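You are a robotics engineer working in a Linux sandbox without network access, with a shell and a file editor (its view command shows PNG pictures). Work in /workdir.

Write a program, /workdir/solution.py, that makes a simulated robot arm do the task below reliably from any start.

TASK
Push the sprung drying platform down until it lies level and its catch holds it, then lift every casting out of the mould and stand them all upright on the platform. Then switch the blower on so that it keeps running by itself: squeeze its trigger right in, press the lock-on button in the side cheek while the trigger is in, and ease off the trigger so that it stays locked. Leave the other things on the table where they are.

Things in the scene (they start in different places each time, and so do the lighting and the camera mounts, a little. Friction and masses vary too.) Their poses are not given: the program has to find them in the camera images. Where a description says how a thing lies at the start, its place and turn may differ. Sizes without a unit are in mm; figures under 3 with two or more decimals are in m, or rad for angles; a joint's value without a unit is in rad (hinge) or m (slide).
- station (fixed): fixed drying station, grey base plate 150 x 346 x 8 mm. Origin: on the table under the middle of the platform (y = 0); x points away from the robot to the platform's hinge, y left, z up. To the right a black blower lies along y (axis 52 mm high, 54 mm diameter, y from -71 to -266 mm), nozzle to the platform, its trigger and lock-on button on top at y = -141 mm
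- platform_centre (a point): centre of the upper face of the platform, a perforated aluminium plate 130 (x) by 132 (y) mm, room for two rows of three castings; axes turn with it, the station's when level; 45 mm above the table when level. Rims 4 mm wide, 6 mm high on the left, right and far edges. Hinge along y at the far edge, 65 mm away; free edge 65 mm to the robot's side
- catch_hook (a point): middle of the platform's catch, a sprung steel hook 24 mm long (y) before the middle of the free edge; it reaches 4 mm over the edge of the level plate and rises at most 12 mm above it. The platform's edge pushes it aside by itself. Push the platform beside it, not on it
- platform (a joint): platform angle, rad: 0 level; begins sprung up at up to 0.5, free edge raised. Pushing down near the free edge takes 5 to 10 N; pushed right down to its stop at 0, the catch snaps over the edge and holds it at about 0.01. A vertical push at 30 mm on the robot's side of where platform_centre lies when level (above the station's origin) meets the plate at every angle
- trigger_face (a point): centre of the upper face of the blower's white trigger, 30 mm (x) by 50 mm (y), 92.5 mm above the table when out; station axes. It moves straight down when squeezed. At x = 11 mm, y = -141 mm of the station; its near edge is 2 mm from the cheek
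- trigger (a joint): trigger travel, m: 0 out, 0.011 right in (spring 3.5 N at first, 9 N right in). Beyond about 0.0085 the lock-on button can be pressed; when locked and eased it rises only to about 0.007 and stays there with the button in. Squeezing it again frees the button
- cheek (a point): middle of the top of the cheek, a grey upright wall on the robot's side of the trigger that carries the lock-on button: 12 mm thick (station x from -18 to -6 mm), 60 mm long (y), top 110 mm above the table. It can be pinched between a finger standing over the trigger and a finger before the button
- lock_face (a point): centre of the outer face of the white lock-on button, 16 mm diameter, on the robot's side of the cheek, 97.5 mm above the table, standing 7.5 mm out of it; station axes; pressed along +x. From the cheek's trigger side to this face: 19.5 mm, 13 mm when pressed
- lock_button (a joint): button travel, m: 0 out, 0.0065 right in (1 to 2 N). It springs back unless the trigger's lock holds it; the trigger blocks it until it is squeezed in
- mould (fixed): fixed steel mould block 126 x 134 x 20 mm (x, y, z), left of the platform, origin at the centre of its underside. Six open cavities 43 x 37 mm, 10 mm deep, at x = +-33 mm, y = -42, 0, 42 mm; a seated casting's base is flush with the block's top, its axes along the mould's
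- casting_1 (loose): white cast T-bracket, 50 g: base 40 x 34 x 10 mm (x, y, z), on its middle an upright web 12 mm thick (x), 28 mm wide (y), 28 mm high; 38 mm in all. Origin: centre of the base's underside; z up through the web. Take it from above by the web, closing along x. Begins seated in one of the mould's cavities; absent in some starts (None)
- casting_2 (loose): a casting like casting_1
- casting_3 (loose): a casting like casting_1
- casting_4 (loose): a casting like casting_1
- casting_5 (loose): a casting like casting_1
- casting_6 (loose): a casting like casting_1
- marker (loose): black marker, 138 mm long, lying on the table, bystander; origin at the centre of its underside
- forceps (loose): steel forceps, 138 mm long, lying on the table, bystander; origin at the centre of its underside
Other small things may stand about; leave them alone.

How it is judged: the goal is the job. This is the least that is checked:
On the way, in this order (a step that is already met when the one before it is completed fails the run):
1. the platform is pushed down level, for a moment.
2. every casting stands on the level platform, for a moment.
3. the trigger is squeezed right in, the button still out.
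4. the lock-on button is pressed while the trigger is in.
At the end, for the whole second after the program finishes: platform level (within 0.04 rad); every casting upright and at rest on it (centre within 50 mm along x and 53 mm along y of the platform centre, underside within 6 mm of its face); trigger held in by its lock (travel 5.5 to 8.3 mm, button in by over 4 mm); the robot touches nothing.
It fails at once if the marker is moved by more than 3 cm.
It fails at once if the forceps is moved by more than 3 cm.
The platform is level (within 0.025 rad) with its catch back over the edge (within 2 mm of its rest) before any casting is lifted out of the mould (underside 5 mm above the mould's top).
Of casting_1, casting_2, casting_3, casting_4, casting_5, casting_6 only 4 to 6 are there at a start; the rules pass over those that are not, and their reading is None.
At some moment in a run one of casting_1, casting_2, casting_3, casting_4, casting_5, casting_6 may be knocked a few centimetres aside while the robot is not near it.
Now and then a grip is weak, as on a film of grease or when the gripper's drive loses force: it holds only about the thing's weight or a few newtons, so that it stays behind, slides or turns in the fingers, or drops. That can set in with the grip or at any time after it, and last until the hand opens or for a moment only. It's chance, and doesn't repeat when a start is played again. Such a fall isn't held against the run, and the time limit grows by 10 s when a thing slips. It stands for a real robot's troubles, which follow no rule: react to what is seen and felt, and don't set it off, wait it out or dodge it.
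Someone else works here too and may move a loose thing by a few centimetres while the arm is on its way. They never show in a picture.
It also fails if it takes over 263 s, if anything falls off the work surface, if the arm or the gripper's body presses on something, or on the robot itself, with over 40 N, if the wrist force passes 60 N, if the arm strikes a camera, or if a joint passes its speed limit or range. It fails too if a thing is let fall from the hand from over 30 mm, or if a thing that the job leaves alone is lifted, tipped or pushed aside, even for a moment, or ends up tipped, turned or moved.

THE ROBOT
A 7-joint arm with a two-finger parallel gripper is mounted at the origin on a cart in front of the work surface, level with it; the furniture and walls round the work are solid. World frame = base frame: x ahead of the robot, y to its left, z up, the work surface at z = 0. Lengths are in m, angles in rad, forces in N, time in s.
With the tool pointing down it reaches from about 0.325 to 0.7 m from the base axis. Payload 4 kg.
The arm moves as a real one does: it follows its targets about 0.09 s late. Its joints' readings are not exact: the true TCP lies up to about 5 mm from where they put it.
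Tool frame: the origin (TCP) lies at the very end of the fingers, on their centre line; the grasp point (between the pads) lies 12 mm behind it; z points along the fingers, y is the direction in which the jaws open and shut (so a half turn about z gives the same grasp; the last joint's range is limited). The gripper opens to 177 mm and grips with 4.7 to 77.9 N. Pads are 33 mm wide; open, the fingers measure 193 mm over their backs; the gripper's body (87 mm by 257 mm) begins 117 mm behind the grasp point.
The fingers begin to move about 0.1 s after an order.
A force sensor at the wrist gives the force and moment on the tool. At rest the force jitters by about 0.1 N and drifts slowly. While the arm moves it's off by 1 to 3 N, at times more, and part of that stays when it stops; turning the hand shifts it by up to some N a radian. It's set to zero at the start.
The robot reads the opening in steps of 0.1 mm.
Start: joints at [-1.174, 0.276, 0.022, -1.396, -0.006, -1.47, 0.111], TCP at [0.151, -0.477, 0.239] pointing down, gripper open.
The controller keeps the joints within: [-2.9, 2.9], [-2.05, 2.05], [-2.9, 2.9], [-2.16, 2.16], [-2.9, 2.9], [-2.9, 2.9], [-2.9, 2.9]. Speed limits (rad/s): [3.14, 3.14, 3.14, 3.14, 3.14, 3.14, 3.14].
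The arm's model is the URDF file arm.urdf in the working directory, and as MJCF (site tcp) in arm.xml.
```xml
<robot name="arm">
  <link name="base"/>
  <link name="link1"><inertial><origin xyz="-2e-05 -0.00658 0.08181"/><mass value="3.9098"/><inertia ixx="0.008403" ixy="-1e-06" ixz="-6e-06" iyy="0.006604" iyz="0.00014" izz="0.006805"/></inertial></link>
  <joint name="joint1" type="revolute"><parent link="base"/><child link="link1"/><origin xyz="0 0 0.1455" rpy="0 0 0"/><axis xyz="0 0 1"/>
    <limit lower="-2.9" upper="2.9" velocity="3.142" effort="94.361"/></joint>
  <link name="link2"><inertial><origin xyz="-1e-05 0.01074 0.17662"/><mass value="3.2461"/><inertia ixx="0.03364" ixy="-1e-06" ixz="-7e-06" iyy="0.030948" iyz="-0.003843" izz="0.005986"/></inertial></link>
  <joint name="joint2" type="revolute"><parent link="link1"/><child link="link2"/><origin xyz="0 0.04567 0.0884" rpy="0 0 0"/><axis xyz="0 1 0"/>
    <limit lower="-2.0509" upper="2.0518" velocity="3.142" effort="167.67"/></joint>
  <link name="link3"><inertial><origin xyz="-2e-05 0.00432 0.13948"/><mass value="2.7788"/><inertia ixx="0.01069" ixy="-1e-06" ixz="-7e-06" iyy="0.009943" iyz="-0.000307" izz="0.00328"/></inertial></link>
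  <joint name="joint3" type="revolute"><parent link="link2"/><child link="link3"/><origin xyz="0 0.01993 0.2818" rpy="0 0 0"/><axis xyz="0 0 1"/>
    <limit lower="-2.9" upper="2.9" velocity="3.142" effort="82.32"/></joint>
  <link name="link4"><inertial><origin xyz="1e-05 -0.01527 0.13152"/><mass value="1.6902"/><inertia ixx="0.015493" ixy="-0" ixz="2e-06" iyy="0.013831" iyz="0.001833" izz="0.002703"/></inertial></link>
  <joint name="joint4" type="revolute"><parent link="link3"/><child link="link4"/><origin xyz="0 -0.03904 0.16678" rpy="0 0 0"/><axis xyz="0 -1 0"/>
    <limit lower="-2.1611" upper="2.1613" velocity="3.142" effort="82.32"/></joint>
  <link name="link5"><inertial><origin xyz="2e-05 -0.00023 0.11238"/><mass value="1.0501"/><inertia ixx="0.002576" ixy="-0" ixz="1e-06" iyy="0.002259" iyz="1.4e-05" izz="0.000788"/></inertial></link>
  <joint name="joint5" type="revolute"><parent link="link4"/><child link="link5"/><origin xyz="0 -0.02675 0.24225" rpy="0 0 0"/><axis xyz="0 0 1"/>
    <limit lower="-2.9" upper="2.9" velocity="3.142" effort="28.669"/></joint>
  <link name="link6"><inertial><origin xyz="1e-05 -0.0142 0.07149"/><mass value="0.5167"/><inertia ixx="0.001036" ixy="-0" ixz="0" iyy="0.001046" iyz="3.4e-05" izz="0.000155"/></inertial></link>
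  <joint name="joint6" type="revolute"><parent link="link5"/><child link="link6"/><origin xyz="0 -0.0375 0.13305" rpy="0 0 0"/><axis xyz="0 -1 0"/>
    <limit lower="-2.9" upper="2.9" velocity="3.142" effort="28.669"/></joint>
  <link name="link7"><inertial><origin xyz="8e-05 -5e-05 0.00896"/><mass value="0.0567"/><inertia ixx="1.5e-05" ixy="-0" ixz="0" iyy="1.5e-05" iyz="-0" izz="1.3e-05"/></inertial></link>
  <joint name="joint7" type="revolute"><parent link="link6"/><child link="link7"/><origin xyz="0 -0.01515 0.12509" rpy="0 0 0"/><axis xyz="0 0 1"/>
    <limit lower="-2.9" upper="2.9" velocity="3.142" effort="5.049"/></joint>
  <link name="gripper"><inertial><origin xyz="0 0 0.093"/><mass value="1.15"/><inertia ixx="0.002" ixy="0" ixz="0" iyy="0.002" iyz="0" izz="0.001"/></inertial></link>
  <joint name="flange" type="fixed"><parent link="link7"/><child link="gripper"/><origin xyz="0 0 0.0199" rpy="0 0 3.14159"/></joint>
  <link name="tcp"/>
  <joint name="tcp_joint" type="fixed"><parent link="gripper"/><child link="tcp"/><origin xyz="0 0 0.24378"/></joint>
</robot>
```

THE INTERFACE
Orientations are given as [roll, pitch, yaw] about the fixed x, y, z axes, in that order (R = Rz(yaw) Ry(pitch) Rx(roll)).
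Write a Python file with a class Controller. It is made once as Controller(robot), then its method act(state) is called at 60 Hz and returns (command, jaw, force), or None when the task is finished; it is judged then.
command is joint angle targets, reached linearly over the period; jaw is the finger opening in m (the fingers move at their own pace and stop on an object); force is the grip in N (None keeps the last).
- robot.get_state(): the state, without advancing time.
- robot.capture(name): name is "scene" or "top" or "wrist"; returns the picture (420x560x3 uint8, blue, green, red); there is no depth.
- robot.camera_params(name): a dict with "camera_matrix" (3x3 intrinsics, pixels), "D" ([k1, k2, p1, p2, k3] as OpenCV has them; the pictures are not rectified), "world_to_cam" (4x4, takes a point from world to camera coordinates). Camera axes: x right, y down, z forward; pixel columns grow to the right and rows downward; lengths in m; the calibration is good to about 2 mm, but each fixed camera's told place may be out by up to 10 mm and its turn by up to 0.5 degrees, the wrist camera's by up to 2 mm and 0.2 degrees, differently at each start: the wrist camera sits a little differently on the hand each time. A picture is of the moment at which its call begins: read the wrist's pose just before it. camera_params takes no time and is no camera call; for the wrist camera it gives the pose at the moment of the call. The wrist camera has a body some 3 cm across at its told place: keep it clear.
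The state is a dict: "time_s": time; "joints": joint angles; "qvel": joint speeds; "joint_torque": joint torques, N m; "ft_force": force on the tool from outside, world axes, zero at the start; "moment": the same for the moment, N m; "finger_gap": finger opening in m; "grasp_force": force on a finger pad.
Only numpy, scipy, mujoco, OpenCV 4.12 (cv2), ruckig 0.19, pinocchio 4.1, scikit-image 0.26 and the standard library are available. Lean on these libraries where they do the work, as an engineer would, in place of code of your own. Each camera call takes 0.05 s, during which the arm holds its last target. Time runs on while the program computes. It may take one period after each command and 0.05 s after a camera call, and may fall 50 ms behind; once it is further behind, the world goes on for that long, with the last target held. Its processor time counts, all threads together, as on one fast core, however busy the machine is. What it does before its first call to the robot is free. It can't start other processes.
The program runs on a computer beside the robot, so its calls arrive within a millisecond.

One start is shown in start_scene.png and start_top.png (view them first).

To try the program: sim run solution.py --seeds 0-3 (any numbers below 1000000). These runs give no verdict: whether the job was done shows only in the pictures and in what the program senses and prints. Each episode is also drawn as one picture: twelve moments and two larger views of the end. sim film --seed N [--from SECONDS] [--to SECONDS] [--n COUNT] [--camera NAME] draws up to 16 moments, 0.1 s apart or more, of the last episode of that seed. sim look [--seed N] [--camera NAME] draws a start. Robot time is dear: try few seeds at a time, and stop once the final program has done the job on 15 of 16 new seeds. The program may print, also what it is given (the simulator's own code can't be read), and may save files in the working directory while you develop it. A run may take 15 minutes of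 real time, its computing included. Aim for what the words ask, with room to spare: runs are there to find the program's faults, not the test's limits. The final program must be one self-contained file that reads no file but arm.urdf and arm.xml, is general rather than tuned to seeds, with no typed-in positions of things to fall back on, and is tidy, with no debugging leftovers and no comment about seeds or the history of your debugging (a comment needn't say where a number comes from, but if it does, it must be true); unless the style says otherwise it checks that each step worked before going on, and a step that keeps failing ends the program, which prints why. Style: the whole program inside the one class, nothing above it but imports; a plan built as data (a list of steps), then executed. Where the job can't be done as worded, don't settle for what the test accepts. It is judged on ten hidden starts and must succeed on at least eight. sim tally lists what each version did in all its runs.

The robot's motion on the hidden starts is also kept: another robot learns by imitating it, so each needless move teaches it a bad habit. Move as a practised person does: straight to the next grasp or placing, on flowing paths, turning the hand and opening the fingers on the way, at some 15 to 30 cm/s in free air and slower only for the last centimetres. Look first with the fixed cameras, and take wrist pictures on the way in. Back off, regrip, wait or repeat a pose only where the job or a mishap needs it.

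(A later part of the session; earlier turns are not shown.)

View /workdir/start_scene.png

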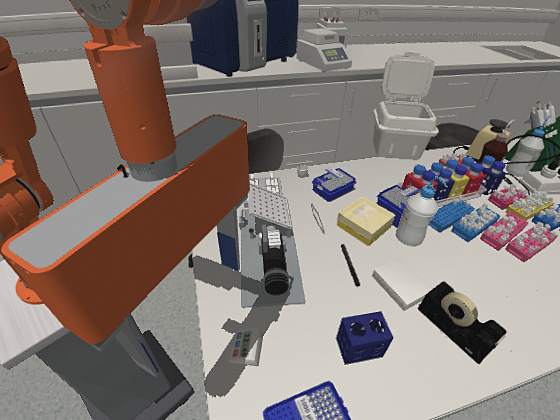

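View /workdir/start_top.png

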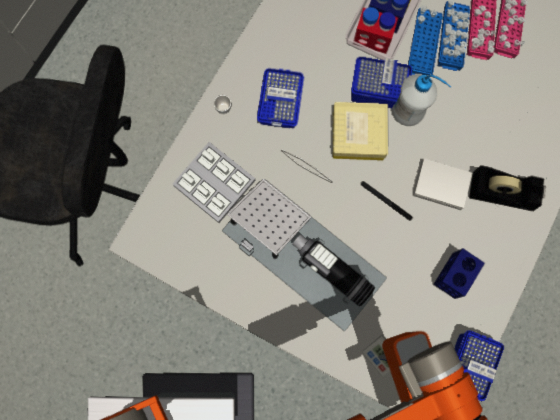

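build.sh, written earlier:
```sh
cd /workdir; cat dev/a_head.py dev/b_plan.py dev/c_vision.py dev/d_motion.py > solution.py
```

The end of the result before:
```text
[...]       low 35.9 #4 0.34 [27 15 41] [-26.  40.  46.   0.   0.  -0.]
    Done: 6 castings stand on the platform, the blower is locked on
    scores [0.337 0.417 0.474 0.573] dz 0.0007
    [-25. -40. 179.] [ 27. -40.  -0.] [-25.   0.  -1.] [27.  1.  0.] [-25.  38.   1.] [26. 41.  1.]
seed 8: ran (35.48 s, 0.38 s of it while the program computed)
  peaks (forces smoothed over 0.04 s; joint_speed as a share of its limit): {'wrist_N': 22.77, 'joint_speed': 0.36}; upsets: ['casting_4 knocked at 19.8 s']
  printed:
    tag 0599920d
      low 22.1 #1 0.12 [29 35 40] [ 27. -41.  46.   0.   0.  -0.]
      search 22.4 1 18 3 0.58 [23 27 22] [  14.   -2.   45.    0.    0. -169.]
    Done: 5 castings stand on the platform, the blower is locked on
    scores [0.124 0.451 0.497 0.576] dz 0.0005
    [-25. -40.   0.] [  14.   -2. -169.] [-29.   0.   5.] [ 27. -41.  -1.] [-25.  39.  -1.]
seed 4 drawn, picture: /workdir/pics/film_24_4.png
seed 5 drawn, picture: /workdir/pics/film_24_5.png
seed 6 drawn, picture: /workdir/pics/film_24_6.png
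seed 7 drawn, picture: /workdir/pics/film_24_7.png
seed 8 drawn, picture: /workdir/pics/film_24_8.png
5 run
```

```bash
cd /workdir; cat > dev/l.py <<'E'
from c import *
sh,L=load(sys.argv[1]);S=sh[-1][5]['station'];a,b,k=map(float,sys.argv[2:5])
for r in L[::int(k)]:
    if a<r[0]<b: print('%.2f'%r[0],((r[1:4]-S[:3,3])@S[:3,:3]*1000).round(1),((r[7:10]-S[:3,3])@S[:3,:3]*1000).round(1),(r[10:13]@S[:3,:3]).round(1),r[13:])
E
python dev/l.py 05cb5950 5.6 6.8 3; echo; python dev/l.py 0505daba 5.6 6.8 3; echo; python dev/l.py 05cb5950 28.8 30.7 4
cat > dev/v.py <<'E'
from c import *
out=[]
for a in sys.argv[1:]:
    t,ii=a.split(':');sh,L=load(t)
    out+=[cv2.putText((255*(sh[i][2]/255.)**.75).astype(np.uint8),'%d %s %.1f'%(i,sh[i][4],sh[i][3]['time_s']),(5,410),0,.6,(0,255,255)) for i in eval(ii)]
tile(out,3)
E
python dev/v.py 05a22430:[1,2,3] 05cb5950:[3,4,5] 0505daba:[3,4,5] 052f36d5:[3,16,-1]
```

View /workdir/pics/a.png

```text
5.62 [-84.4 109.1  31.3] [-83.9 109.3  42. ] [ 0.4  0.1 -0.7] [0.044 0.    0.044]
5.67 [-84.5 109.   28.3] [-84.2 109.   36.2] [ 0.8 -0.6 -1. ] [0.044 0.    0.044]
5.72 [-84.6 109.   27.1] [-84.7 108.8  31.5] [-0.   1.1 -0.5] [0.044 0.    0.   ]
5.78 [-84.6 109.   27. ] [-84.9 108.6  28.6] [ 0.   0.2 -0.5] [0.044 0.    0.   ]
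5.83 [-84.6 109.   27. ] [-84.9 108.5  27.4] [ 0.3 -0.3  0.1] [0.0433 0.     0.    ]
5.88 [-84.6 109.   27. ] [-84.6 108.6  27.1] [ 0.3 -0.3  0.1] [0.0372 0.     0.    ]
5.92 [-84.6 109.   27. ] [-84.4 108.7  27.2] [ 0.3 -0.   0.1] [0.0287 0.     0.    ]
5.97 [-84.6 109.   27. ] [-84.4 108.7  27.1] [ 0.3  0.1 -0.1] [0.0191 0.     0.    ]
6.03 [-84.6 109.   27. ] [-84.2 108.8  27.2] [ 0.4  0.2 -0.1] [ 0.0119 14.913   0.    ]
6.08 [-84.6 109.   27. ] [-84.2 108.8  27.2] [ 0.4 -0.1  0.5] [ 0.0119 15.      0.    ]
6.12 [-84.6 109.   27.2] [-84.2 108.8  27.2] [0.3 0.  0.6] [ 0.0119 15.0001  0.    ]
6.17 [-84.6 109.   28.3] [-84.2 108.8  27.2] [ 0.3 -0.1  0.6] [ 0.0119 15.      0.    ]
6.22 [-84.6 109.   30.8] [-84.2 108.8  27.2] [ 0.3 -0.   0.6] [0.0119 8.4575 0.    ]
6.28 [-84.6 109.   33.7] [-84.3 108.7  27.2] [ 1.3  0.5 -0.3] [0.0121 2.614  0.    ]
6.33 [-84.6 109.   36.7] [-84.9 107.8  27.9] [ 1.8 -0.3 -1.1] [0.0123 2.1357 0.    ]
6.38 [-84.6 109.   40.1] [-85.  106.5  30.3] [ 1.8  0.3 -0.8] [0.0122 2.1915 0.    ]
6.42 [-84.6 109.   45. ] [-85.  105.5  33.6] [ 2.  -1.7 -1.3] [0.0121 2.1774 0.    ]
6.47 [-84.6 109.   52.2] [-85.3 106.5  37.7] [ 1.9 -0.  -1.6] [0.0122 2.1531 0.    ]
6.53 [-84.6 109.   61.5] [-85.6 106.9  43.5] [ 1.8  0.  -2.3] [0.0121 2.1617 0.    ]
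6.58 [-84.6 109.   71.9] [-85.6 107.   51.3] [ 1. -0. -1.] [0.0084 0.     0.    ]
6.62 [-84.6 109.   81.2] [-85.5 107.1  60.7] [ 0.3  1.7 -0.6] [0.0029 0.     0.    ]
6.67 [-84.6 109.   86.8] [-85.2 107.4  70.8] [0.7 0.7 1.1] [0.0011 0.     0.    ]
6.72 [-84.6 109.   88.9] [-84.5 107.8  79.6] [ 0.6 -0.9  2.7] [0.0005 0.     0.    ]
6.78 [-84.6 109.   88.9] [-84.1 108.2  85.2] [-0.1 -0.8  1. ] [0.0005 0.     0.    ]

5.65 [-48.2 109.9  27. ] [-48.5 109.8  30. ] [ 0.  -0.3 -1.4] [0.044 0.    0.   ]
5.70 [-48.2 109.9  27. ] [-48.6 109.7  27.8] [ 0.4 -0.2 -1.3] [0.044 0.    0.   ]
5.75 [-48.2 109.9  27. ] [-48.4 109.8  27.1] [-0.  -0.2 -0.1] [0.0418 0.     0.    ]
5.80 [-48.2 109.9  27. ] [-48.1 109.9  27.1] [-0.1 -0.2  0.2] [0.0345 0.     0.    ]
5.85 [-48.2 109.9  27. ] [-48.  110.   27.1] [ 0.  -0.2  0.3] [0.0255 0.     0.    ]
5.90 [-48.2 109.9  27. ] [-48.  110.   27.1] [-0.1 -0.1  0.1] [0.0158 0.     0.    ]
5.95 [-48.2 109.9  27. ] [-48.1 109.9  27.1] [-0.1 -0.1  0.3] [ 0.0119 14.9991  0.    ]
6.00 [-48.2 109.9  27. ] [-48.1 109.9  27.1] [-0.1 -0.1  0.7] [ 0.0119 15.0002  0.    ]
6.05 [-48.2 109.9  27.4] [-48.1 109.9  27.1] [-0.  -0.1  0.4] [ 0.0119 14.9997  0.    ]
6.10 [-48.2 109.9  29. ] [-48.1 109.9  27.1] [-0.  -0.3  0.4] [ 0.0119 15.0001  0.    ]
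6.15 [-48.2 109.9  31.7] [-48.1 109.9  27.1] [ 0.1 -0.   0.3] [0.0119 3.772  0.    ]
6.20 [-48.2 109.9  34.7] [-48.4 109.7  27.1] [0.7 0.8 0.1] [0.0119 2.3494 0.    ]
6.25 [-48.2 109.9  37.8] [-50.2 108.5  27.9] [-0.8  0.1 -1. ] [0.0119 2.2227 0.    ]
6.30 [-48.2 109.9  41.5] [-50.  108.4  30.7] [-0.1 -0.9 -0.2] [0.0119 2.1765 0.    ]
6.35 [-48.2 109.9  47.1] [-49.8 108.3  34.5] [ 0.1 -0.4 -0.3] [0.0119 2.2021 0.    ]
6.40 [-48.2 109.9  55.2] [-49.6 108.3  39.2] [ 0.5  0.1 -1.5] [0.0119 2.2052 0.    ]
6.45 [-48.2 109.9  64.9] [-49.3 108.2  45.7] [-0.1  0.5 -1.2] [0.0119 2.1935 0.    ]
6.50 [-48.2 109.9  75.4] [-48.9 108.3  54.3] [-0.6 -0.1 -0.2] [0.0059 0.     0.    ]
6.55 [-48.2 109.9  83.5] [-48.5 108.4  64.2] [-0.5 -0.3 -0.4] [0.002 0.    0.   ]
6.60 [-48.2 109.9  87.8] [-47.9 108.6  74.2] [ 0.8 -0.6  1.3] [0.0007 0.     0.    ]
6.65 [-48.2 109.9  88.9] [-47.2 109.   82.1] [0.7 0.3 2.4] [0.0005 0.     0.    ]
6.70 [-48.2 109.9  89. ] [-47.  109.1  86.7] [ 0.1 -0.5  1.4] [0.0005 0.     0.    ]
6.75 [-48.2 109.9  90.2] [-47.4 109.1  88.2] [ 0.2 -0.8  0.4] [0.0005 0.     0.    ]

28.83 [ -13.9 -141.7   89.3] [ -14.1 -141.5   92.3] [-1.1 -0.3  3.9] [0.035  1.8527 0.035 ]
28.90 [ -13.9 -141.7   87.8] [ -14.1 -141.5   90.8] [-1.4 -0.5  4.3] [0.035  2.2261 0.035 ]
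28.97 [ -13.9 -141.7   86.3] [ -14.1 -141.5   89.3] [-1.6 -0.3  5.2] [0.035  2.6086 0.035 ]
29.03 [ -13.9 -141.7   84.9] [ -14.1 -141.5   87.7] [-2.   0.   5.8] [0.035  2.9836 0.035 ]
29.10 [ -13.9 -141.7   83.4] [ -14.1 -141.5   86.4] [-1.8  0.2  6.2] [0.035  3.3237 0.035 ]
29.17 [ -13.9 -141.7   81.9] [ -14.1 -141.5   85. ] [-2.5 -0.3  7.4] [0.035  3.6562 0.035 ]
29.23 [ -13.9 -141.7   80.5] [ -14.1 -141.5   83.7] [-2.7  0.5  8.2] [0.035 3.987 0.035]
29.30 [ -13.9 -141.7   79. ] [ -14.1 -141.5   82.4] [-2.8  0.1  8.7] [0.035  4.3164 0.035 ]
29.37 [ -13.9 -141.7   81. ] [ -14.  -141.6   82. ] [-5.8  0.3 18.5] [0.035  9.2179 0.009 ]
29.43 [ -13.9 -141.7   81. ] [ -14.  -141.5   82. ] [-6.3 -0.1 19.4] [0.035  9.7473 0.009 ]
29.50 [ -13.9 -141.7   81. ] [ -13.  -141.5   82. ] [-0.6  0.2 14.6] [0.0326 6.9417 0.009 ]
29.57 [ -13.9 -141.7   81. ] [  -9.3 -141.5   82. ] [ 7.  -0.   8.6] [0.0227 5.3339 0.009 ]
29.63 [ -13.9 -141.7   81. ] [ -12.6 -141.5   82. ] [-5.7 -1.4 12.5] [ 0.0137 17.412   0.009 ]
29.70 [ -13.9 -141.7   81. ] [ -13.1 -141.4   82. ] [-4.4  0.4 14.5] [ 0.0124 32.7132  0.009 ]
29.77 [ -13.9 -141.7   81. ] [ -13.1 -141.4   82. ] [-4.2 -1.1 14.4] [ 0.0124 33.3964  0.0135]
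29.83 [ -13.9 -141.7   81. ] [ -13.2 -141.5   82. ] [-4.1 -0.3 14.4] [ 0.0124 33.4445  0.0135]
29.90 [ -13.9 -141.7   81.7] [ -13.4 -141.5   82.2] [-4.9  0.  19.1] [ 0.0132 10.8146  0.0135]
29.97 [ -13.9 -141.7   83.2] [ -13.5 -141.5   82.2] [-3.5  0.1 18.4] [0.0135 9.2644 0.0135]
30.03 [ -13.9 -141.7   84.6] [ -13.6 -141.5   82.4] [-1.9 -0.3 14.7] [0.0135 7.3417 0.0135]
30.10 [ -13.9 -141.7   86.1] [ -13.6 -141.5   82.6] [-0.4 -0.   9.2] [0.0135 6.5153 0.0135]
30.17 [ -13.9 -141.7   87.6] [ -13.6 -141.5   82.9] [ 0.2 -0.1  6.7] [0.0136 5.1476 0.0135]
30.23 [ -13.9 -141.7   89. ] [ -13.6 -141.5   83.5] [-0.1  0.1  6.5] [0.0136 4.9865 0.0135]
30.30 [ -13.9 -141.7   89.5] [ -13.6 -141.4   84.6] [0.1 0.2 6.2] [0.0136 4.7291 0.0135]
30.37 [ -13.9 -141.7   89.5] [ -13.6 -141.5   85.3] [-0.2  0.4  5.9] [0.0136 4.5483 0.035 ]
30.43 [ -13.9 -141.7   89.5] [ -13.6 -141.5   85.4] [0.1 0.3 5.6] [0.0136 4.522  0.035 ]
30.50 [ -13.9 -141.7   89.5] [ -16.4 -141.5   85.2] [-6.  -0.3  5.6] [0.0202 2.933  0.035 ]
30.57 [ -13.9 -141.7   89.5] [ -16.9 -141.4   85.5] [-5.   0.3  7.8] [0.0304 3.5772 0.035 ]
30.63 [ -13.9 -141.7   89.6] [ -17.  -141.4   85.4] [-5.   0.2  7.1] [0.0338 3.6025 0.035 ]
```

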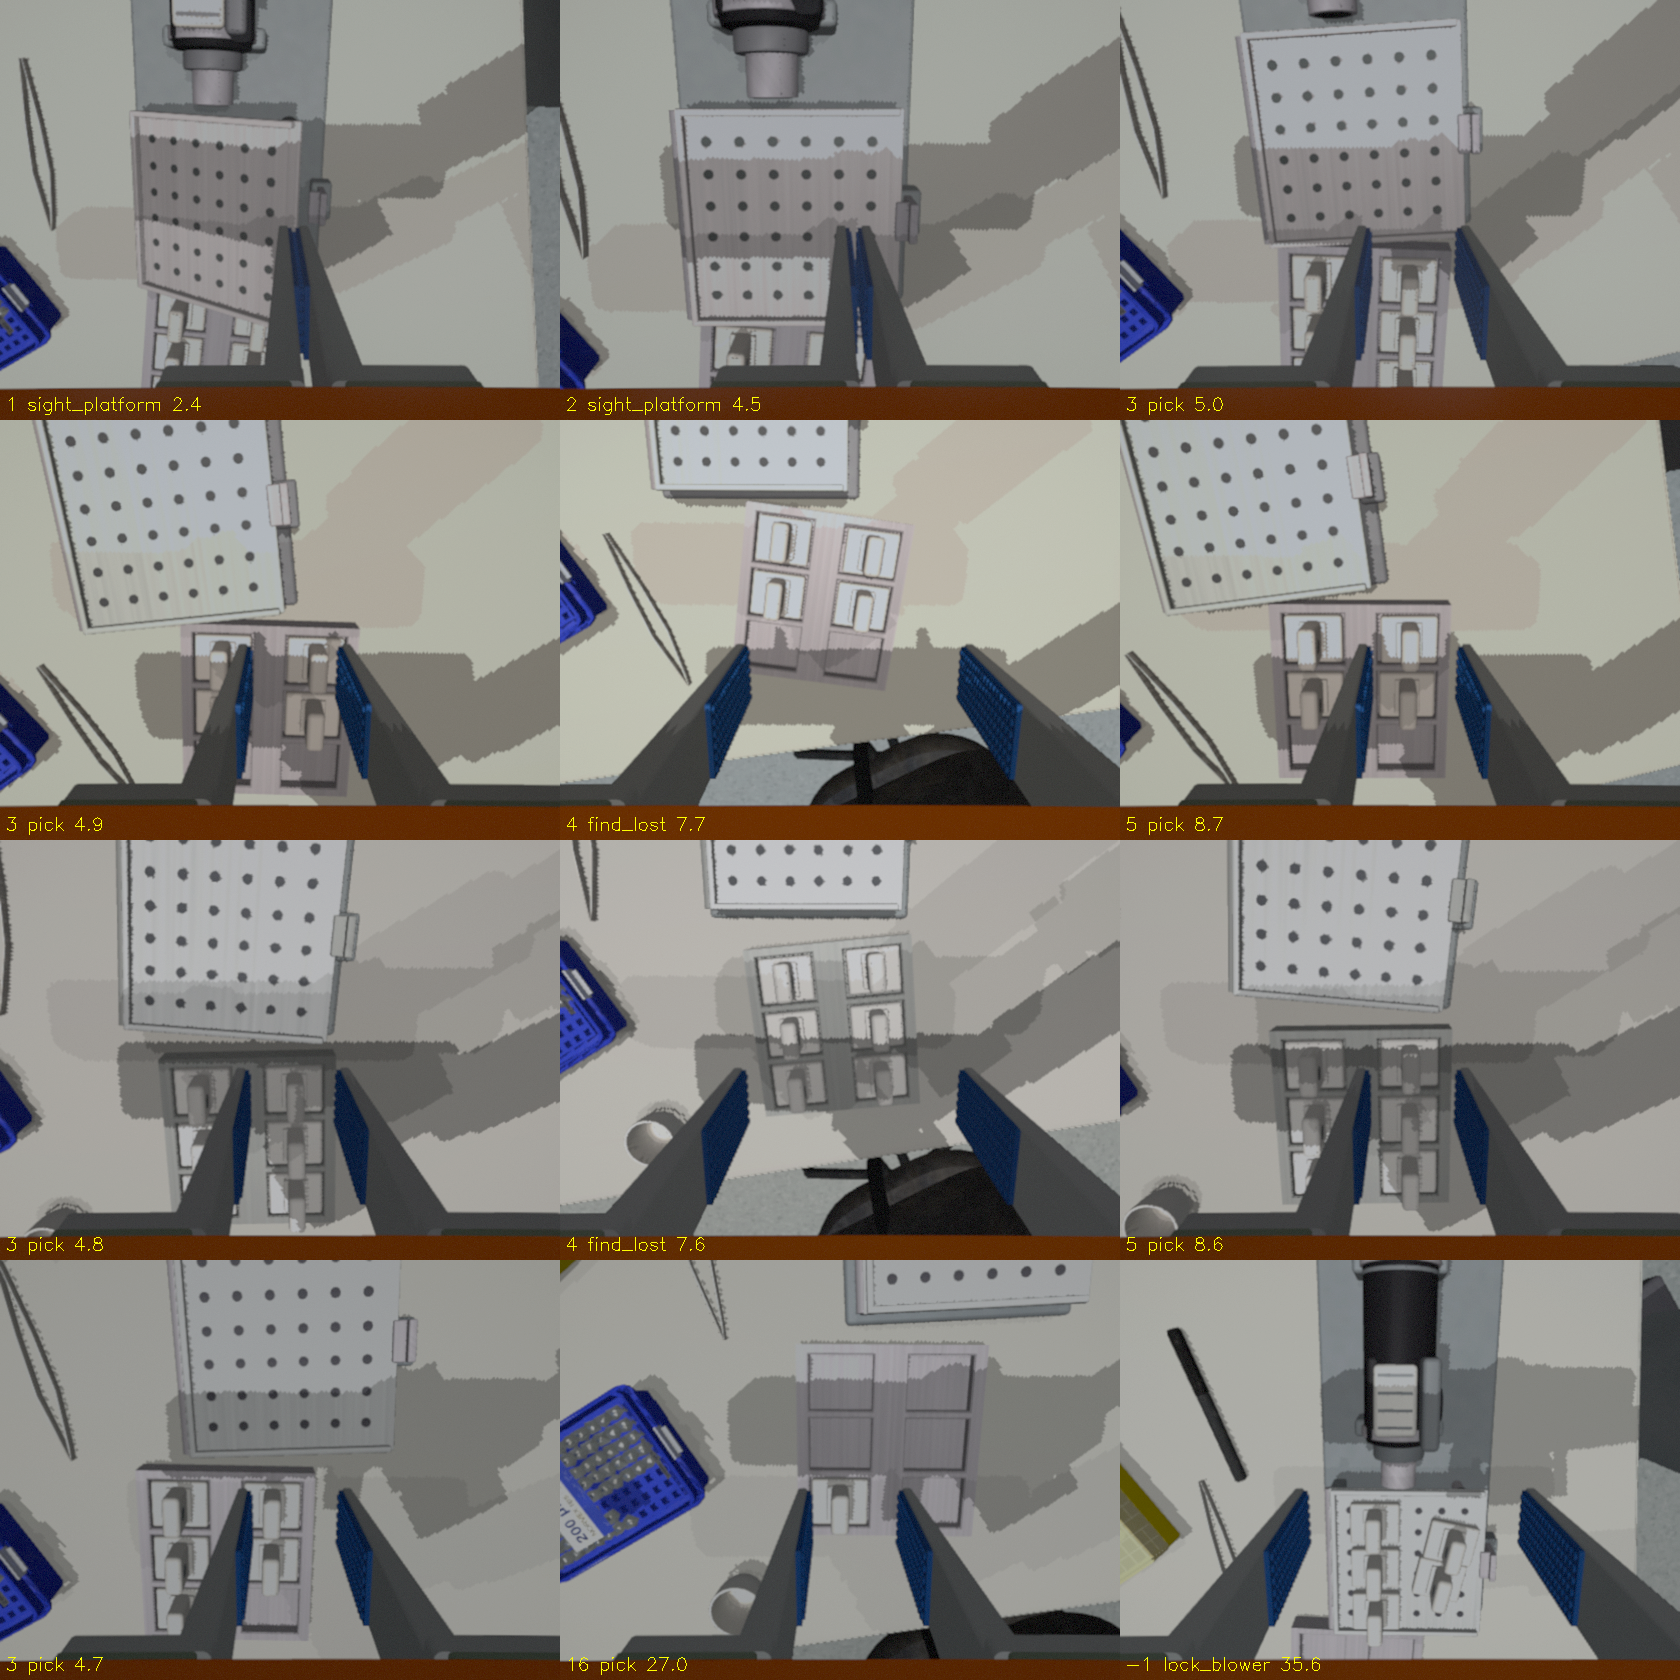

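```bash
cd /workdir; cat > dev/m4.py <<'E'
from c import *
from solution import *
C=Controller(None)
for t in '05a22430 05cb5950 052f36d5 0505daba 0599920d'.split():
    sh,L=load(t)
    for i in (1,2):
        v=C.make_view(*sh[i][:4]);S=sh[i][5]['station'];st,ti,n=C.fit_platform(v,S,.03,[.5,0]);print(t,i,C.local(S,st[:3,3]),ti,n)
    o=[]
    for s in sh:
        if s[4]=='lock_blower':
            v=C.make_view(*s[:4]);B=s[5]['station']@C.frame(y=-.141)
            e=np.r_[C.rectangle(0.011, 0, .092, 0.030, 0.050),C.rectangle(-0.012, 0, .109, 0.012, 0.060)];e2=e.copy();e2[e2[:,2]<.1,2]-=.007
            f=[C.fit([v],x,B,(.004,.004,0,0,0,0)) for x in (e,e2)];B=max(f,key=lambda a:a.score).pose
            b=np.array([[x,y,.0975,1,0,0,0] for x in(-.021,-.022,-.023,-.024) for y in (-.008,.008)])
            bs=C.fit([v],b,B,(.0005,.0015,0,0,0,0),2).score
            g=[C.sample(v.grey,C.project(v,C.apply(B,C.grid([-.022,-.0235],y+np.array([-.0015,0,.0015]),[.1])))[None]).mean() for y in(-.012,-.004,.004,.012)]
            o.append(np.array([f[0].score,f[1].score,bs,g[1]-g[0],g[2]-g[3]]).round(2))
    print(*o)
E
python dev/m4.py
cat > dev/t2.py <<'E'
class Controller(Rec):
    def execute(s,p):
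        yield from s.survey(); yield from s.latch_platform()
        rng=np.random.default_rng(int(s.tag,16))
        for k,frac in enumerate((.8,.5,.15)):
            c=s.castings[0]
            try: yield from s.pick(c)
            except s.StepFailed as e: print(e); return
            spot=s.choose_spot()
            yield from s.move(s.at_height(s.to_pose(s.goal),.109),s.FAST,.03)
            s.go(s.at_height(spot.tool,.109),s.FAST)
            yield from s.follow(s.strokes[-1].length*(1-frac-rng.uniform(-.1,.1))); s.jaw=.018
            yield from s.wait(.25); yield from s.brake()
            c.pose=s.hand()@np.linalg.inv(s.held.grip);s.held=None;c.lost=True
            x,y,_=s.local(s.station,c.pose[:3,3]);s.jaw=.11
            for side in (.02,-.05):
                yield from s.move(s.down(s.station,x+side,y+.075,.135),s.FAST);yield from s.wait(.15);s.look('wrist')
            s.castings=s.castings[1:]
    def track(s,*a,**k): pass
E
cat solution.py dev/rec.py dev/t2.py > dev/p4.py; sim run dev/p4.py --seeds 10-13
```

```text
05a22430 1 [0.0058 0.0077 0.    ] 0.5013584240670983 36
05a22430 2 [0.0002 0.0191 0.    ] -0.0064714591980542194 30

05cb5950 1 [-0.0011  0.004   0.    ] 0.502845034876729 34
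05cb5950 2 [0. 0. 0.] 3.347593820086082e-12 32
[0.7  0.63 0.39 0.39 0.92] [0.69 0.64 0.44 0.32 0.69] [ 0.7   0.72  0.01 -0.01 -0.  ]
052f36d5 1 [-0.0042  0.0062  0.    ] 0.4935804950567149 33
052f36d5 2 [ 0. -0.  0.] 6.978968927230754e-13 32
[0.72 0.66 0.16 0.3  0.16] [ 0.66  0.69  0.01  0.02 -0.  ]
0505daba 1 [-0.0035  0.0017  0.    ] 0.49945623424607727 33
0505daba 2 [ 0. -0.  0.] 1.4788208506543902e-12 32
[0.69 0.61 0.43 0.35 1.17] [ 0.7   0.74  0.11 -0.08  0.03]
0599920d 1 [-0.0039  0.0083  0.    ] 0.5004887513926566 33
0599920d 2 [ 0. -0.  0.] -1.9540571839184484e-12 32
[0.69 0.64 0.43 0.33 0.56] [ 0.66  0.7   0.02 -0.29  0.01]
seed 10: ran (20.84 s, 0.38 s of it while the program computed)
  peaks (forces smoothed over 0.04 s; joint_speed as a share of its limit): {'wrist_N': 22.18, 'joint_speed': 0.39}
  printed:
    tag 05e46cae
    scores [0. 0. 0. 0.] dz 0.0004
    [-36. 181.   6.] [ 30. 188.   6.]
seed 11: ran (20.62 s, 0.23 s of it while the program computed)
  peaks (forces smoothed over 0.04 s; joint_speed as a share of its limit): {'wrist_N': 22.93, 'joint_speed': 0.41}
  printed:
    tag 05bb2091
    scores [0. 0. 0. 0.] dz 0.0004
    [-63. 202.  -6.] [  3. 195.  -6.]
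seed 12: ran (12.28 s, 0.35 s of it while the program computed)
  peaks (forces smoothed over 0.04 s; joint_speed as a share of its limit): {'wrist_N': 46.59, 'joint_speed': 0.38}
  printed:
    tag 05ce5df3
    the fingers did not close on the web
    scores [0. 0. 0. 0.] dz 0.0007
    [15. 99. -7.] [-46. 149.  -7.] [-41. 191.  -7.] [ 25. 183.  -7.]
seed 13: ran (20.5 s, 0.25 s of it while the program computed)
  peaks (forces smoothed over 0.04 s; joint_speed as a share of its limit): {'wrist_N': 22.89, 'joint_speed': 0.38}
  printed:
    tag 05d9abc0
    scores [0. 0. 0. 0.] dz 0.0007
    [ -3. 192.  -8.]
seed 10 drawn, picture: /workdir/pics/film_28_10.png
seed 11 drawn, picture: /workdir/pics/film_28_11.png
seed 12 drawn, picture: /workdir/pics/film_28_12.png
seed 13 drawn, picture: /workdir/pics/film_28_13.png
4 run
```

```bash
cd /workdir; python dev/v.py 05e46cae:[4,7,10] 05bb2091:[4,7,10] 05ce5df3:[4,5,6] 05d9abc0:[4,7,10]
```

View /workdir/pics/a.png

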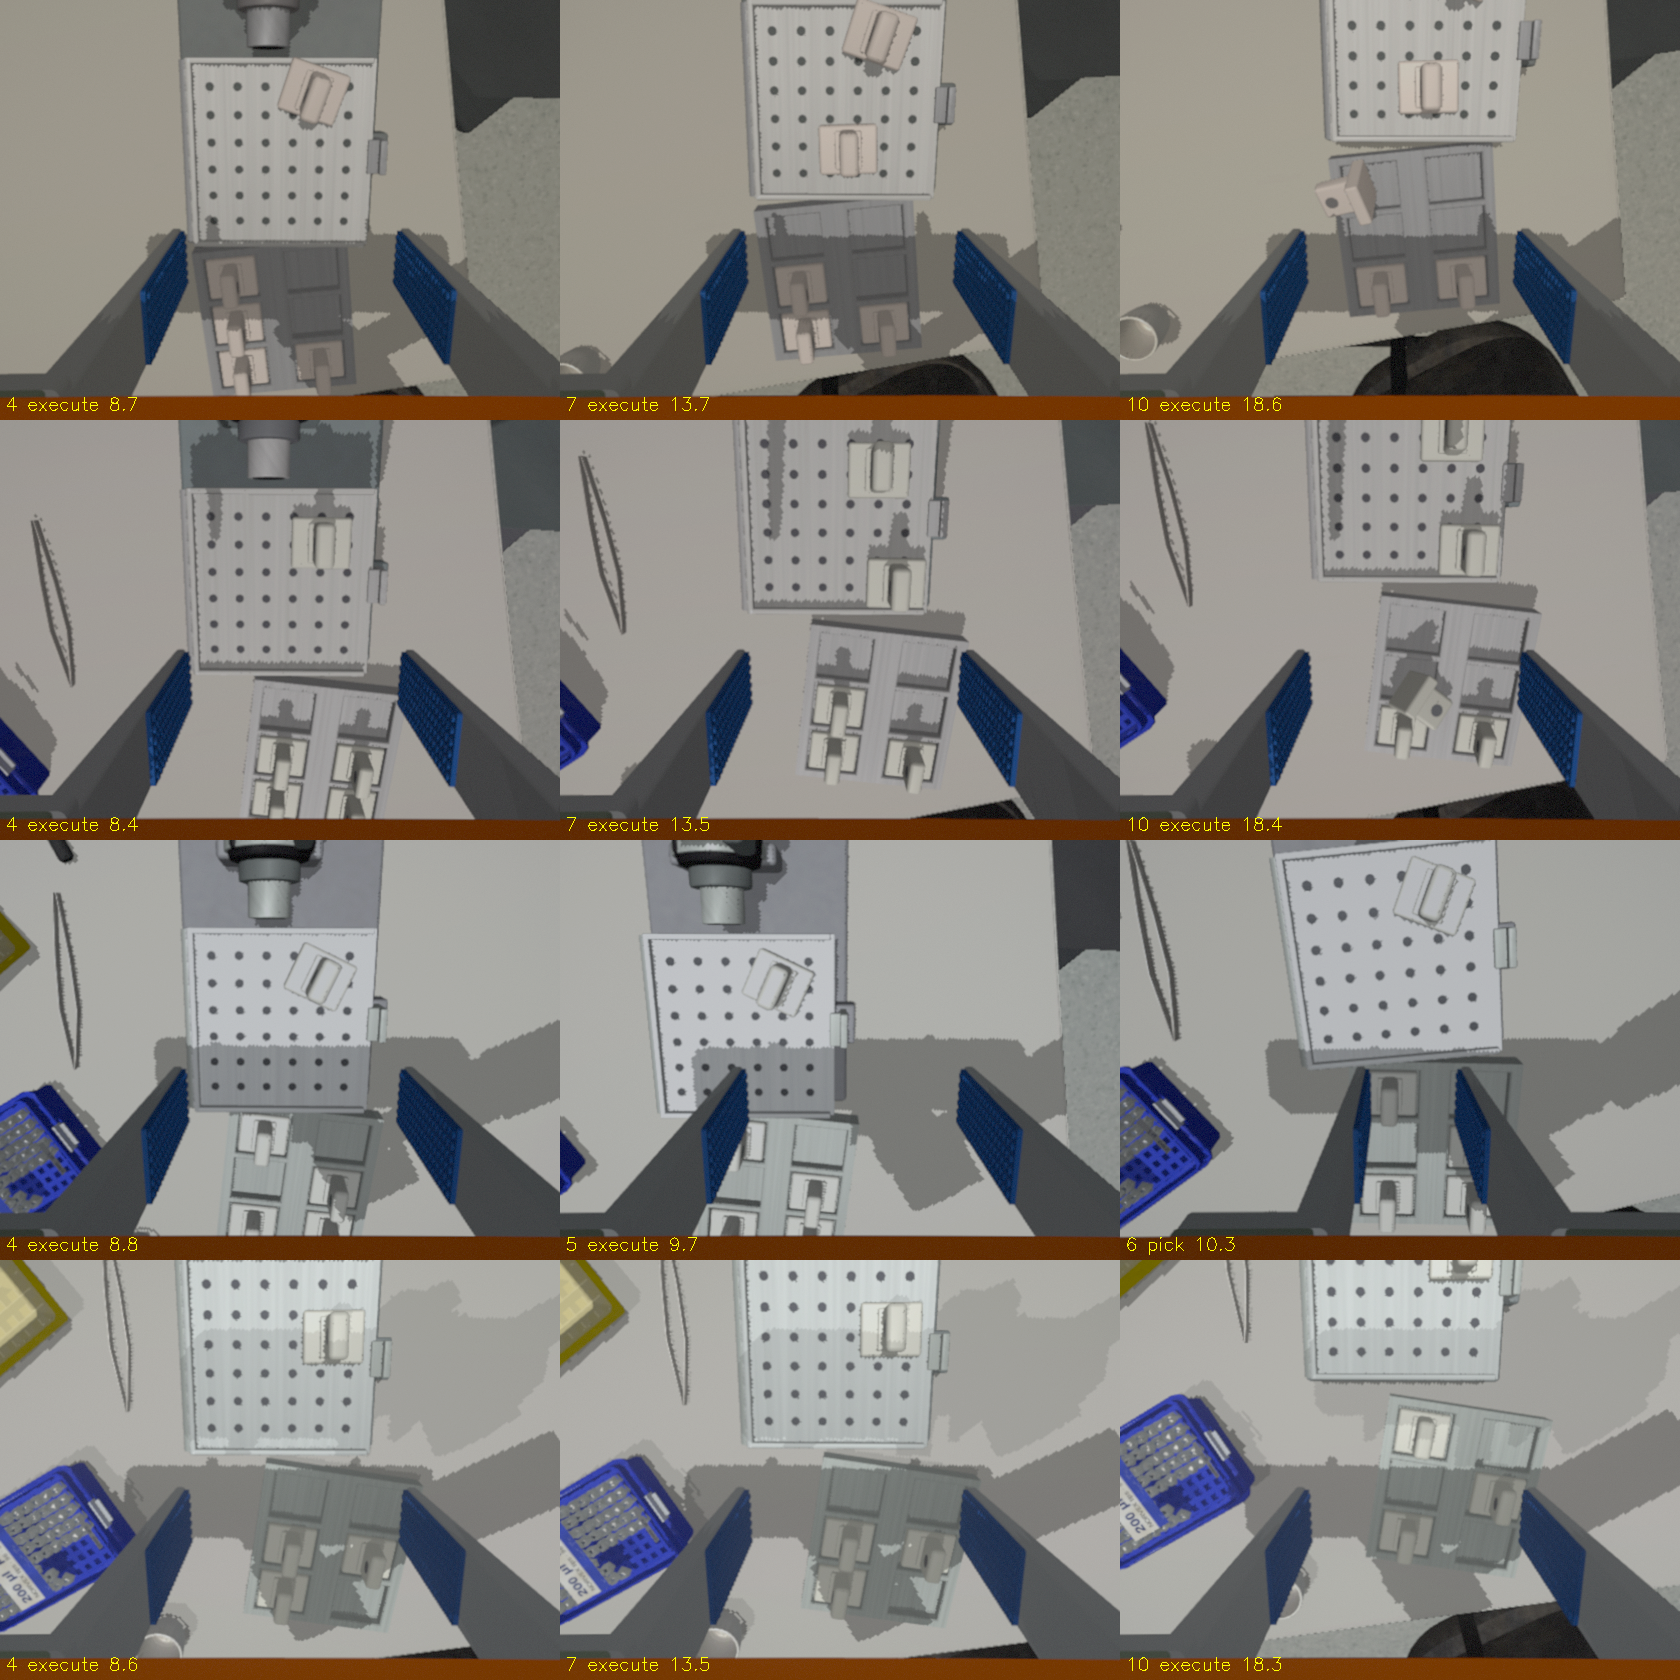

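```bash
cd /workdir; python dev/l.py 05ce5df3 10.0 11.6 3; python - <<'E'
p='dev/c_vision.py';s=open(p).read()
a=s.index("        shifts, trials = self.sweep(reach");b=s.index("        return station @ self.frame(best[0]")
s=s[:a]+'''        shifts = self.sweep(reach, 0.002)[:, :2]

        def vote(yaw, tilt):
            start = pixels(0, 0, yaw, tilt)
            slope = np.array([pixels(0.01, 0, yaw, tilt), pixels(0, 0.01, yaw, tilt)]) - start
            votes = self.sample(nearness, start + np.tensordot(shifts / 0.01, slope, 1)).sum(1)
            return votes.max(), *shifts[votes.argmax()], yaw, tilt

        # The second vote, with exact angles, tells the true fit from one that is a row out.
        angles = itertools.product(np.linspace(-3, 3, 7) * reach, tilts)
        for limit in (size, 0.5 * size):
            best = max(vote(*pair) for pair in angles)[1:]
            distance, index = tree.query(pixels(*best))
            near = distance < limit
            if near.sum() < 8:
                return station, 0.0, 0
            best += least_squares(lambda step: (pixels(*best + step) - spots[index])[near].ravel(),
                                  np.zeros(4), max_nfev=4).x
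            angles = [best[2:]]
'''.replace("max(vote(*pair) for pair in angles)[1:]","np.array(max(vote(*pair) for pair in angles)[1:])")+s[b:]

s=s.replace("""def best_shift(self, views, edges, pose, shifts, **options):
        \"\"\"The best of the shifted poses; the worst part of the model counts for half the score.\"\"\"""","""def best_shift(self, views, edges, pose, shifts, least=0, **options):
        \"\"\"The best of the shifted poses. The worst part of the model makes half the score,
        and a part with fewer than `least` points in sight per picture loses by that.\"\"\"""")
s=s.replace("""        scores = (totals.sum(1) / (counts.sum() + 3) + (totals / (counts + 2)).min(1)) / 2
""","""        due = np.maximum(counts, least * len(views)) + 1
        scores = (totals.sum(1) / due.sum() + (totals / due).min(1)) / 2
""")
s=s.replace("""reach, rounds=3):
        return self.fit(views, self.casting_edges, pose, reach, rounds,
""","""reach, rounds=3, least=0):
        return self.fit(views, self.casting_edges, pose, reach, rounds, least=least,
""").replace("t.pose, reach, 4) for","t.pose, reach, 4, 26) for").replace("own=(self.BASE, self.WEB), soft=True","26, own=(self.BASE, self.WEB), soft=True")
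s=s.replace("        return self.ranked(trials)[0]\n\n    def taken","        self.trials = self.ranked(trials)\n        return self.ranked(trials)[0]\n\n    def taken")
open(p,'w').write(s)
E
sh dev/build.sh; python dev/m4.py | grep '^05'
cat > dev/m5.py <<'E'
from c import *
from p3 import *
from multiprocessing import Pool
def job(t):
    C=Rec(None);C.state={'time_s':0};sh,L=load(t);known=[];out=[]
    for i in (4,7,10):
        if i+1>=len(sh): break
        vs=[Rec.__base__.make_view(C,*sh[k][:4]) for k in (i+1,i)];d=sh[i][5];C.station=d['station'];C.mould=d['mould'];C.castings=d['castings']+known;c=d['castings'][0]
        S=Rec.__base__.search
        a=S(C,vs[1:],c,C.standing,3);t0=time.time();f=S(C,vs,c,C.tumbled,3);t0=time.time()-t0
        c2=SimpleNamespace(pose=c.pose,lost=True);c.pose=f.pose;c.lost=False;known.append(c)
        g=S(C,vs,c2,C.tumbled,3);h=S(C,vs[1:],c2,C.standing,3)
        print(t,i,'stand %.2f'%a.score,C.desc(a.pose),'tumb %.2f'%f.score,C.desc(f.pose),'false %.2f %.2f'%(h.score,g.score),'%.1fs'%t0)
        out.append(draw(C,vs[1],[(C.casting_edges,x.pose,col,[C.BASE,C.WEB]) for x,col in((f,(0,0,255)),(g,(255,0,0)))],3,(f.pose[:3,3],(450,450))))
    return out
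tile(sum(Pool(4).map(job,'05e46cae 05bb2091 05ce5df3 05d9abc0'.split()),[]),4)
E
OMP_NUM_THREADS=1 python dev/m5.py
```

View /workdir/pics/a.png

```text
10.05 [-43.3  59.9 121.5] [-60.2  48.1 130. ] [ 0.5 -1.4  0.5] [0.072 0.    0.044]
10.10 [-32.5  67.2 117. ] [-51.9  53.9 126.6] [-0.5 -0.4 -0.5] [0.062 0.    0.044]
10.15 [-21.6  74.6 112.4] [-42.3  60.7 122.5] [-1.7 -0.5  0.9] [0.0522 0.     0.044 ]
10.20 [-11.3  81.6 108.1] [-31.9  68.1 118. ] [-0.2 -1.1 -0.2] [0.0468 0.     0.044 ]
10.25 [ -2.3  87.7 104.4] [-21.4  75.5 113.3] [ 0.9  0.2 -0.2] [0.045 0.    0.044]
10.30 [  4.7  92.4 101.4] [-10.9  82.7 108.8] [ 1.2  0.3 -1.8] [0.0443 0.     0.044 ]
10.40 [ 9.9 95.9 99.3] [  4.4  93.1 101.8] [ 1.6  1.5 -0.3] [0.044 0.    0.044]
10.45 [13.  98.1 97.2] [  6.6  94.7 100.7] [-0.6 -0.1  0.3] [0.044 0.    0.044]
10.50 [14.4 99.  94.3] [ 9.5 96.5 99.5] [-0.6  0.   0.6] [0.044 0.    0.044]
10.55 [14.7 99.2 89.7] [13.6 98.9 97.3] [0.1 0.1 1.2] [0.044 0.    0.044]
10.60 [14.7 99.2 84. ] [14.3 99.2 94.3] [-0.5 -0.2  0.5] [0.044 0.    0.044]
10.65 [14.7 99.2 78. ] [14.4 99.1 90.5] [-1.6 -0.7  0.7] [0.044 0.    0.044]
10.70 [14.7 99.2 72. ] [15.8 99.8 85.6] [ 0.  -0.2  1.1] [0.044 0.    0.044]
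10.75 [14.7 99.2 66. ] [ 16.8 100.3  79.4] [ 0.7 -0.9  0.2] [0.044 0.    0.044]
10.80 [14.7 99.2 60. ] [ 16.5 100.2  73. ] [ 0.4 -0.1  0.1] [0.044 0.    0.044]
10.85 [14.7 99.2 54. ] [15.9 99.8 66.6] [-0.1  0.1 -0.3] [0.044 0.    0.044]
10.90 [14.7 99.2 48. ] [15.6 99.6 60.3] [-1.2  0.3 -0.1] [0.044 0.    0.044]
10.95 [14.7 99.2 42. ] [15.4 99.5 54. ] [-1.   0.8  0.4] [0.044 0.    0.044]
05a22430 1 [0.0058 0.0077 0.    ] 0.5013584260340405 36
05a22430 2 [0.0002 0.0191 0.    ] -0.006471699401198923 30
05cb5950 1 [-0.0011  0.004   0.    ] 0.5028450346589399 34
05cb5950 2 [0.0003 0.0001 0.    ] 0.003828455415241421 32
052f36d5 1 [-0.0042  0.0062  0.    ] 0.4935804923406048 33
052f36d5 2 [-0.0001 -0.0007  0.    ] 0.03612398056733495 32
0505daba 1 [-0.0035  0.0017  0.    ] 0.4994562326906826 33
0505daba 2 [ 0.0002 -0.0003  0.    ] 0.018463990197746995 32
0599920d 1 [-0.0039  0.0083  0.    ] 0.5004887516683318 33
0599920d 2 [ 0.0002 -0.001   0.    ] 0.02882843523773765 32
05ce5df3 4 stand 0.57 [-28. -15.  45.   0.   0. 155.] tumb 0.49 [-27. -14.  50.   1.   1. -26.] false 0.33 0.41 7.4s
05bb2091 4 stand 0.40 [-28. -31.  45.   0.   0. 179.] tumb 0.45 [-29. -30.  46.   2.   2.  -1.] false 0.29 0.37 6.5s
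05bb2091 7 stand 0.45 [ -41.   43.   45.    0.    0. -179.] tumb 0.46 [-42.  43.  45.   1.  -2. 179.] false 0.19 0.40 8.0s
05bb2091 10 stand 0.24 [-42.  11.  45.   0.   0. 179.] tumb 0.38 [ -16.   96.   41. -168.   63.    3.] false 0.24 0.40 5.1s
05e46cae 4 stand 0.36 [-23. -42.  45.   0.   0. 162.] tumb 0.45 [-22. -45.  44.   9.   3. 160.] false 0.25 0.40 8.7s
05e46cae 7 stand 0.51 [  -3.   30.   45.    0.    0. -175.] tumb 0.51 [  -2.   31.   40.   -5.   -1. -177.] false 0.26 0.37 7.7s
05e46cae 10 stand 0.31 [-21.  98.  20.   0.   0.  96.] tumb 0.44 [-28.  93.  28.  10.  14.   9.] false 0.30 0.39 7.3s
05d9abc0 4 stand 0.47 [ -36.  -14.   45.    0.    0. -178.] tumb 0.50 [ -37.  -13.   46.   -3.   -2. -179.] false 0.22 0.44 7.8s
05d9abc0 7 stand 0.28 [   6.  -32.   45.    0.    0. -179.] tumb 0.42 [-20.  98.  31.  11.  28.  -2.] false 0.28 0.37 8.1s
05d9abc0 10 stand 0.33 [-57. 105.  20.   0.   0. 171.] tumb 0.44 [ 40.  49.  40.  -3.  -0. 180.] false 0.33 0.43 7.7s
```

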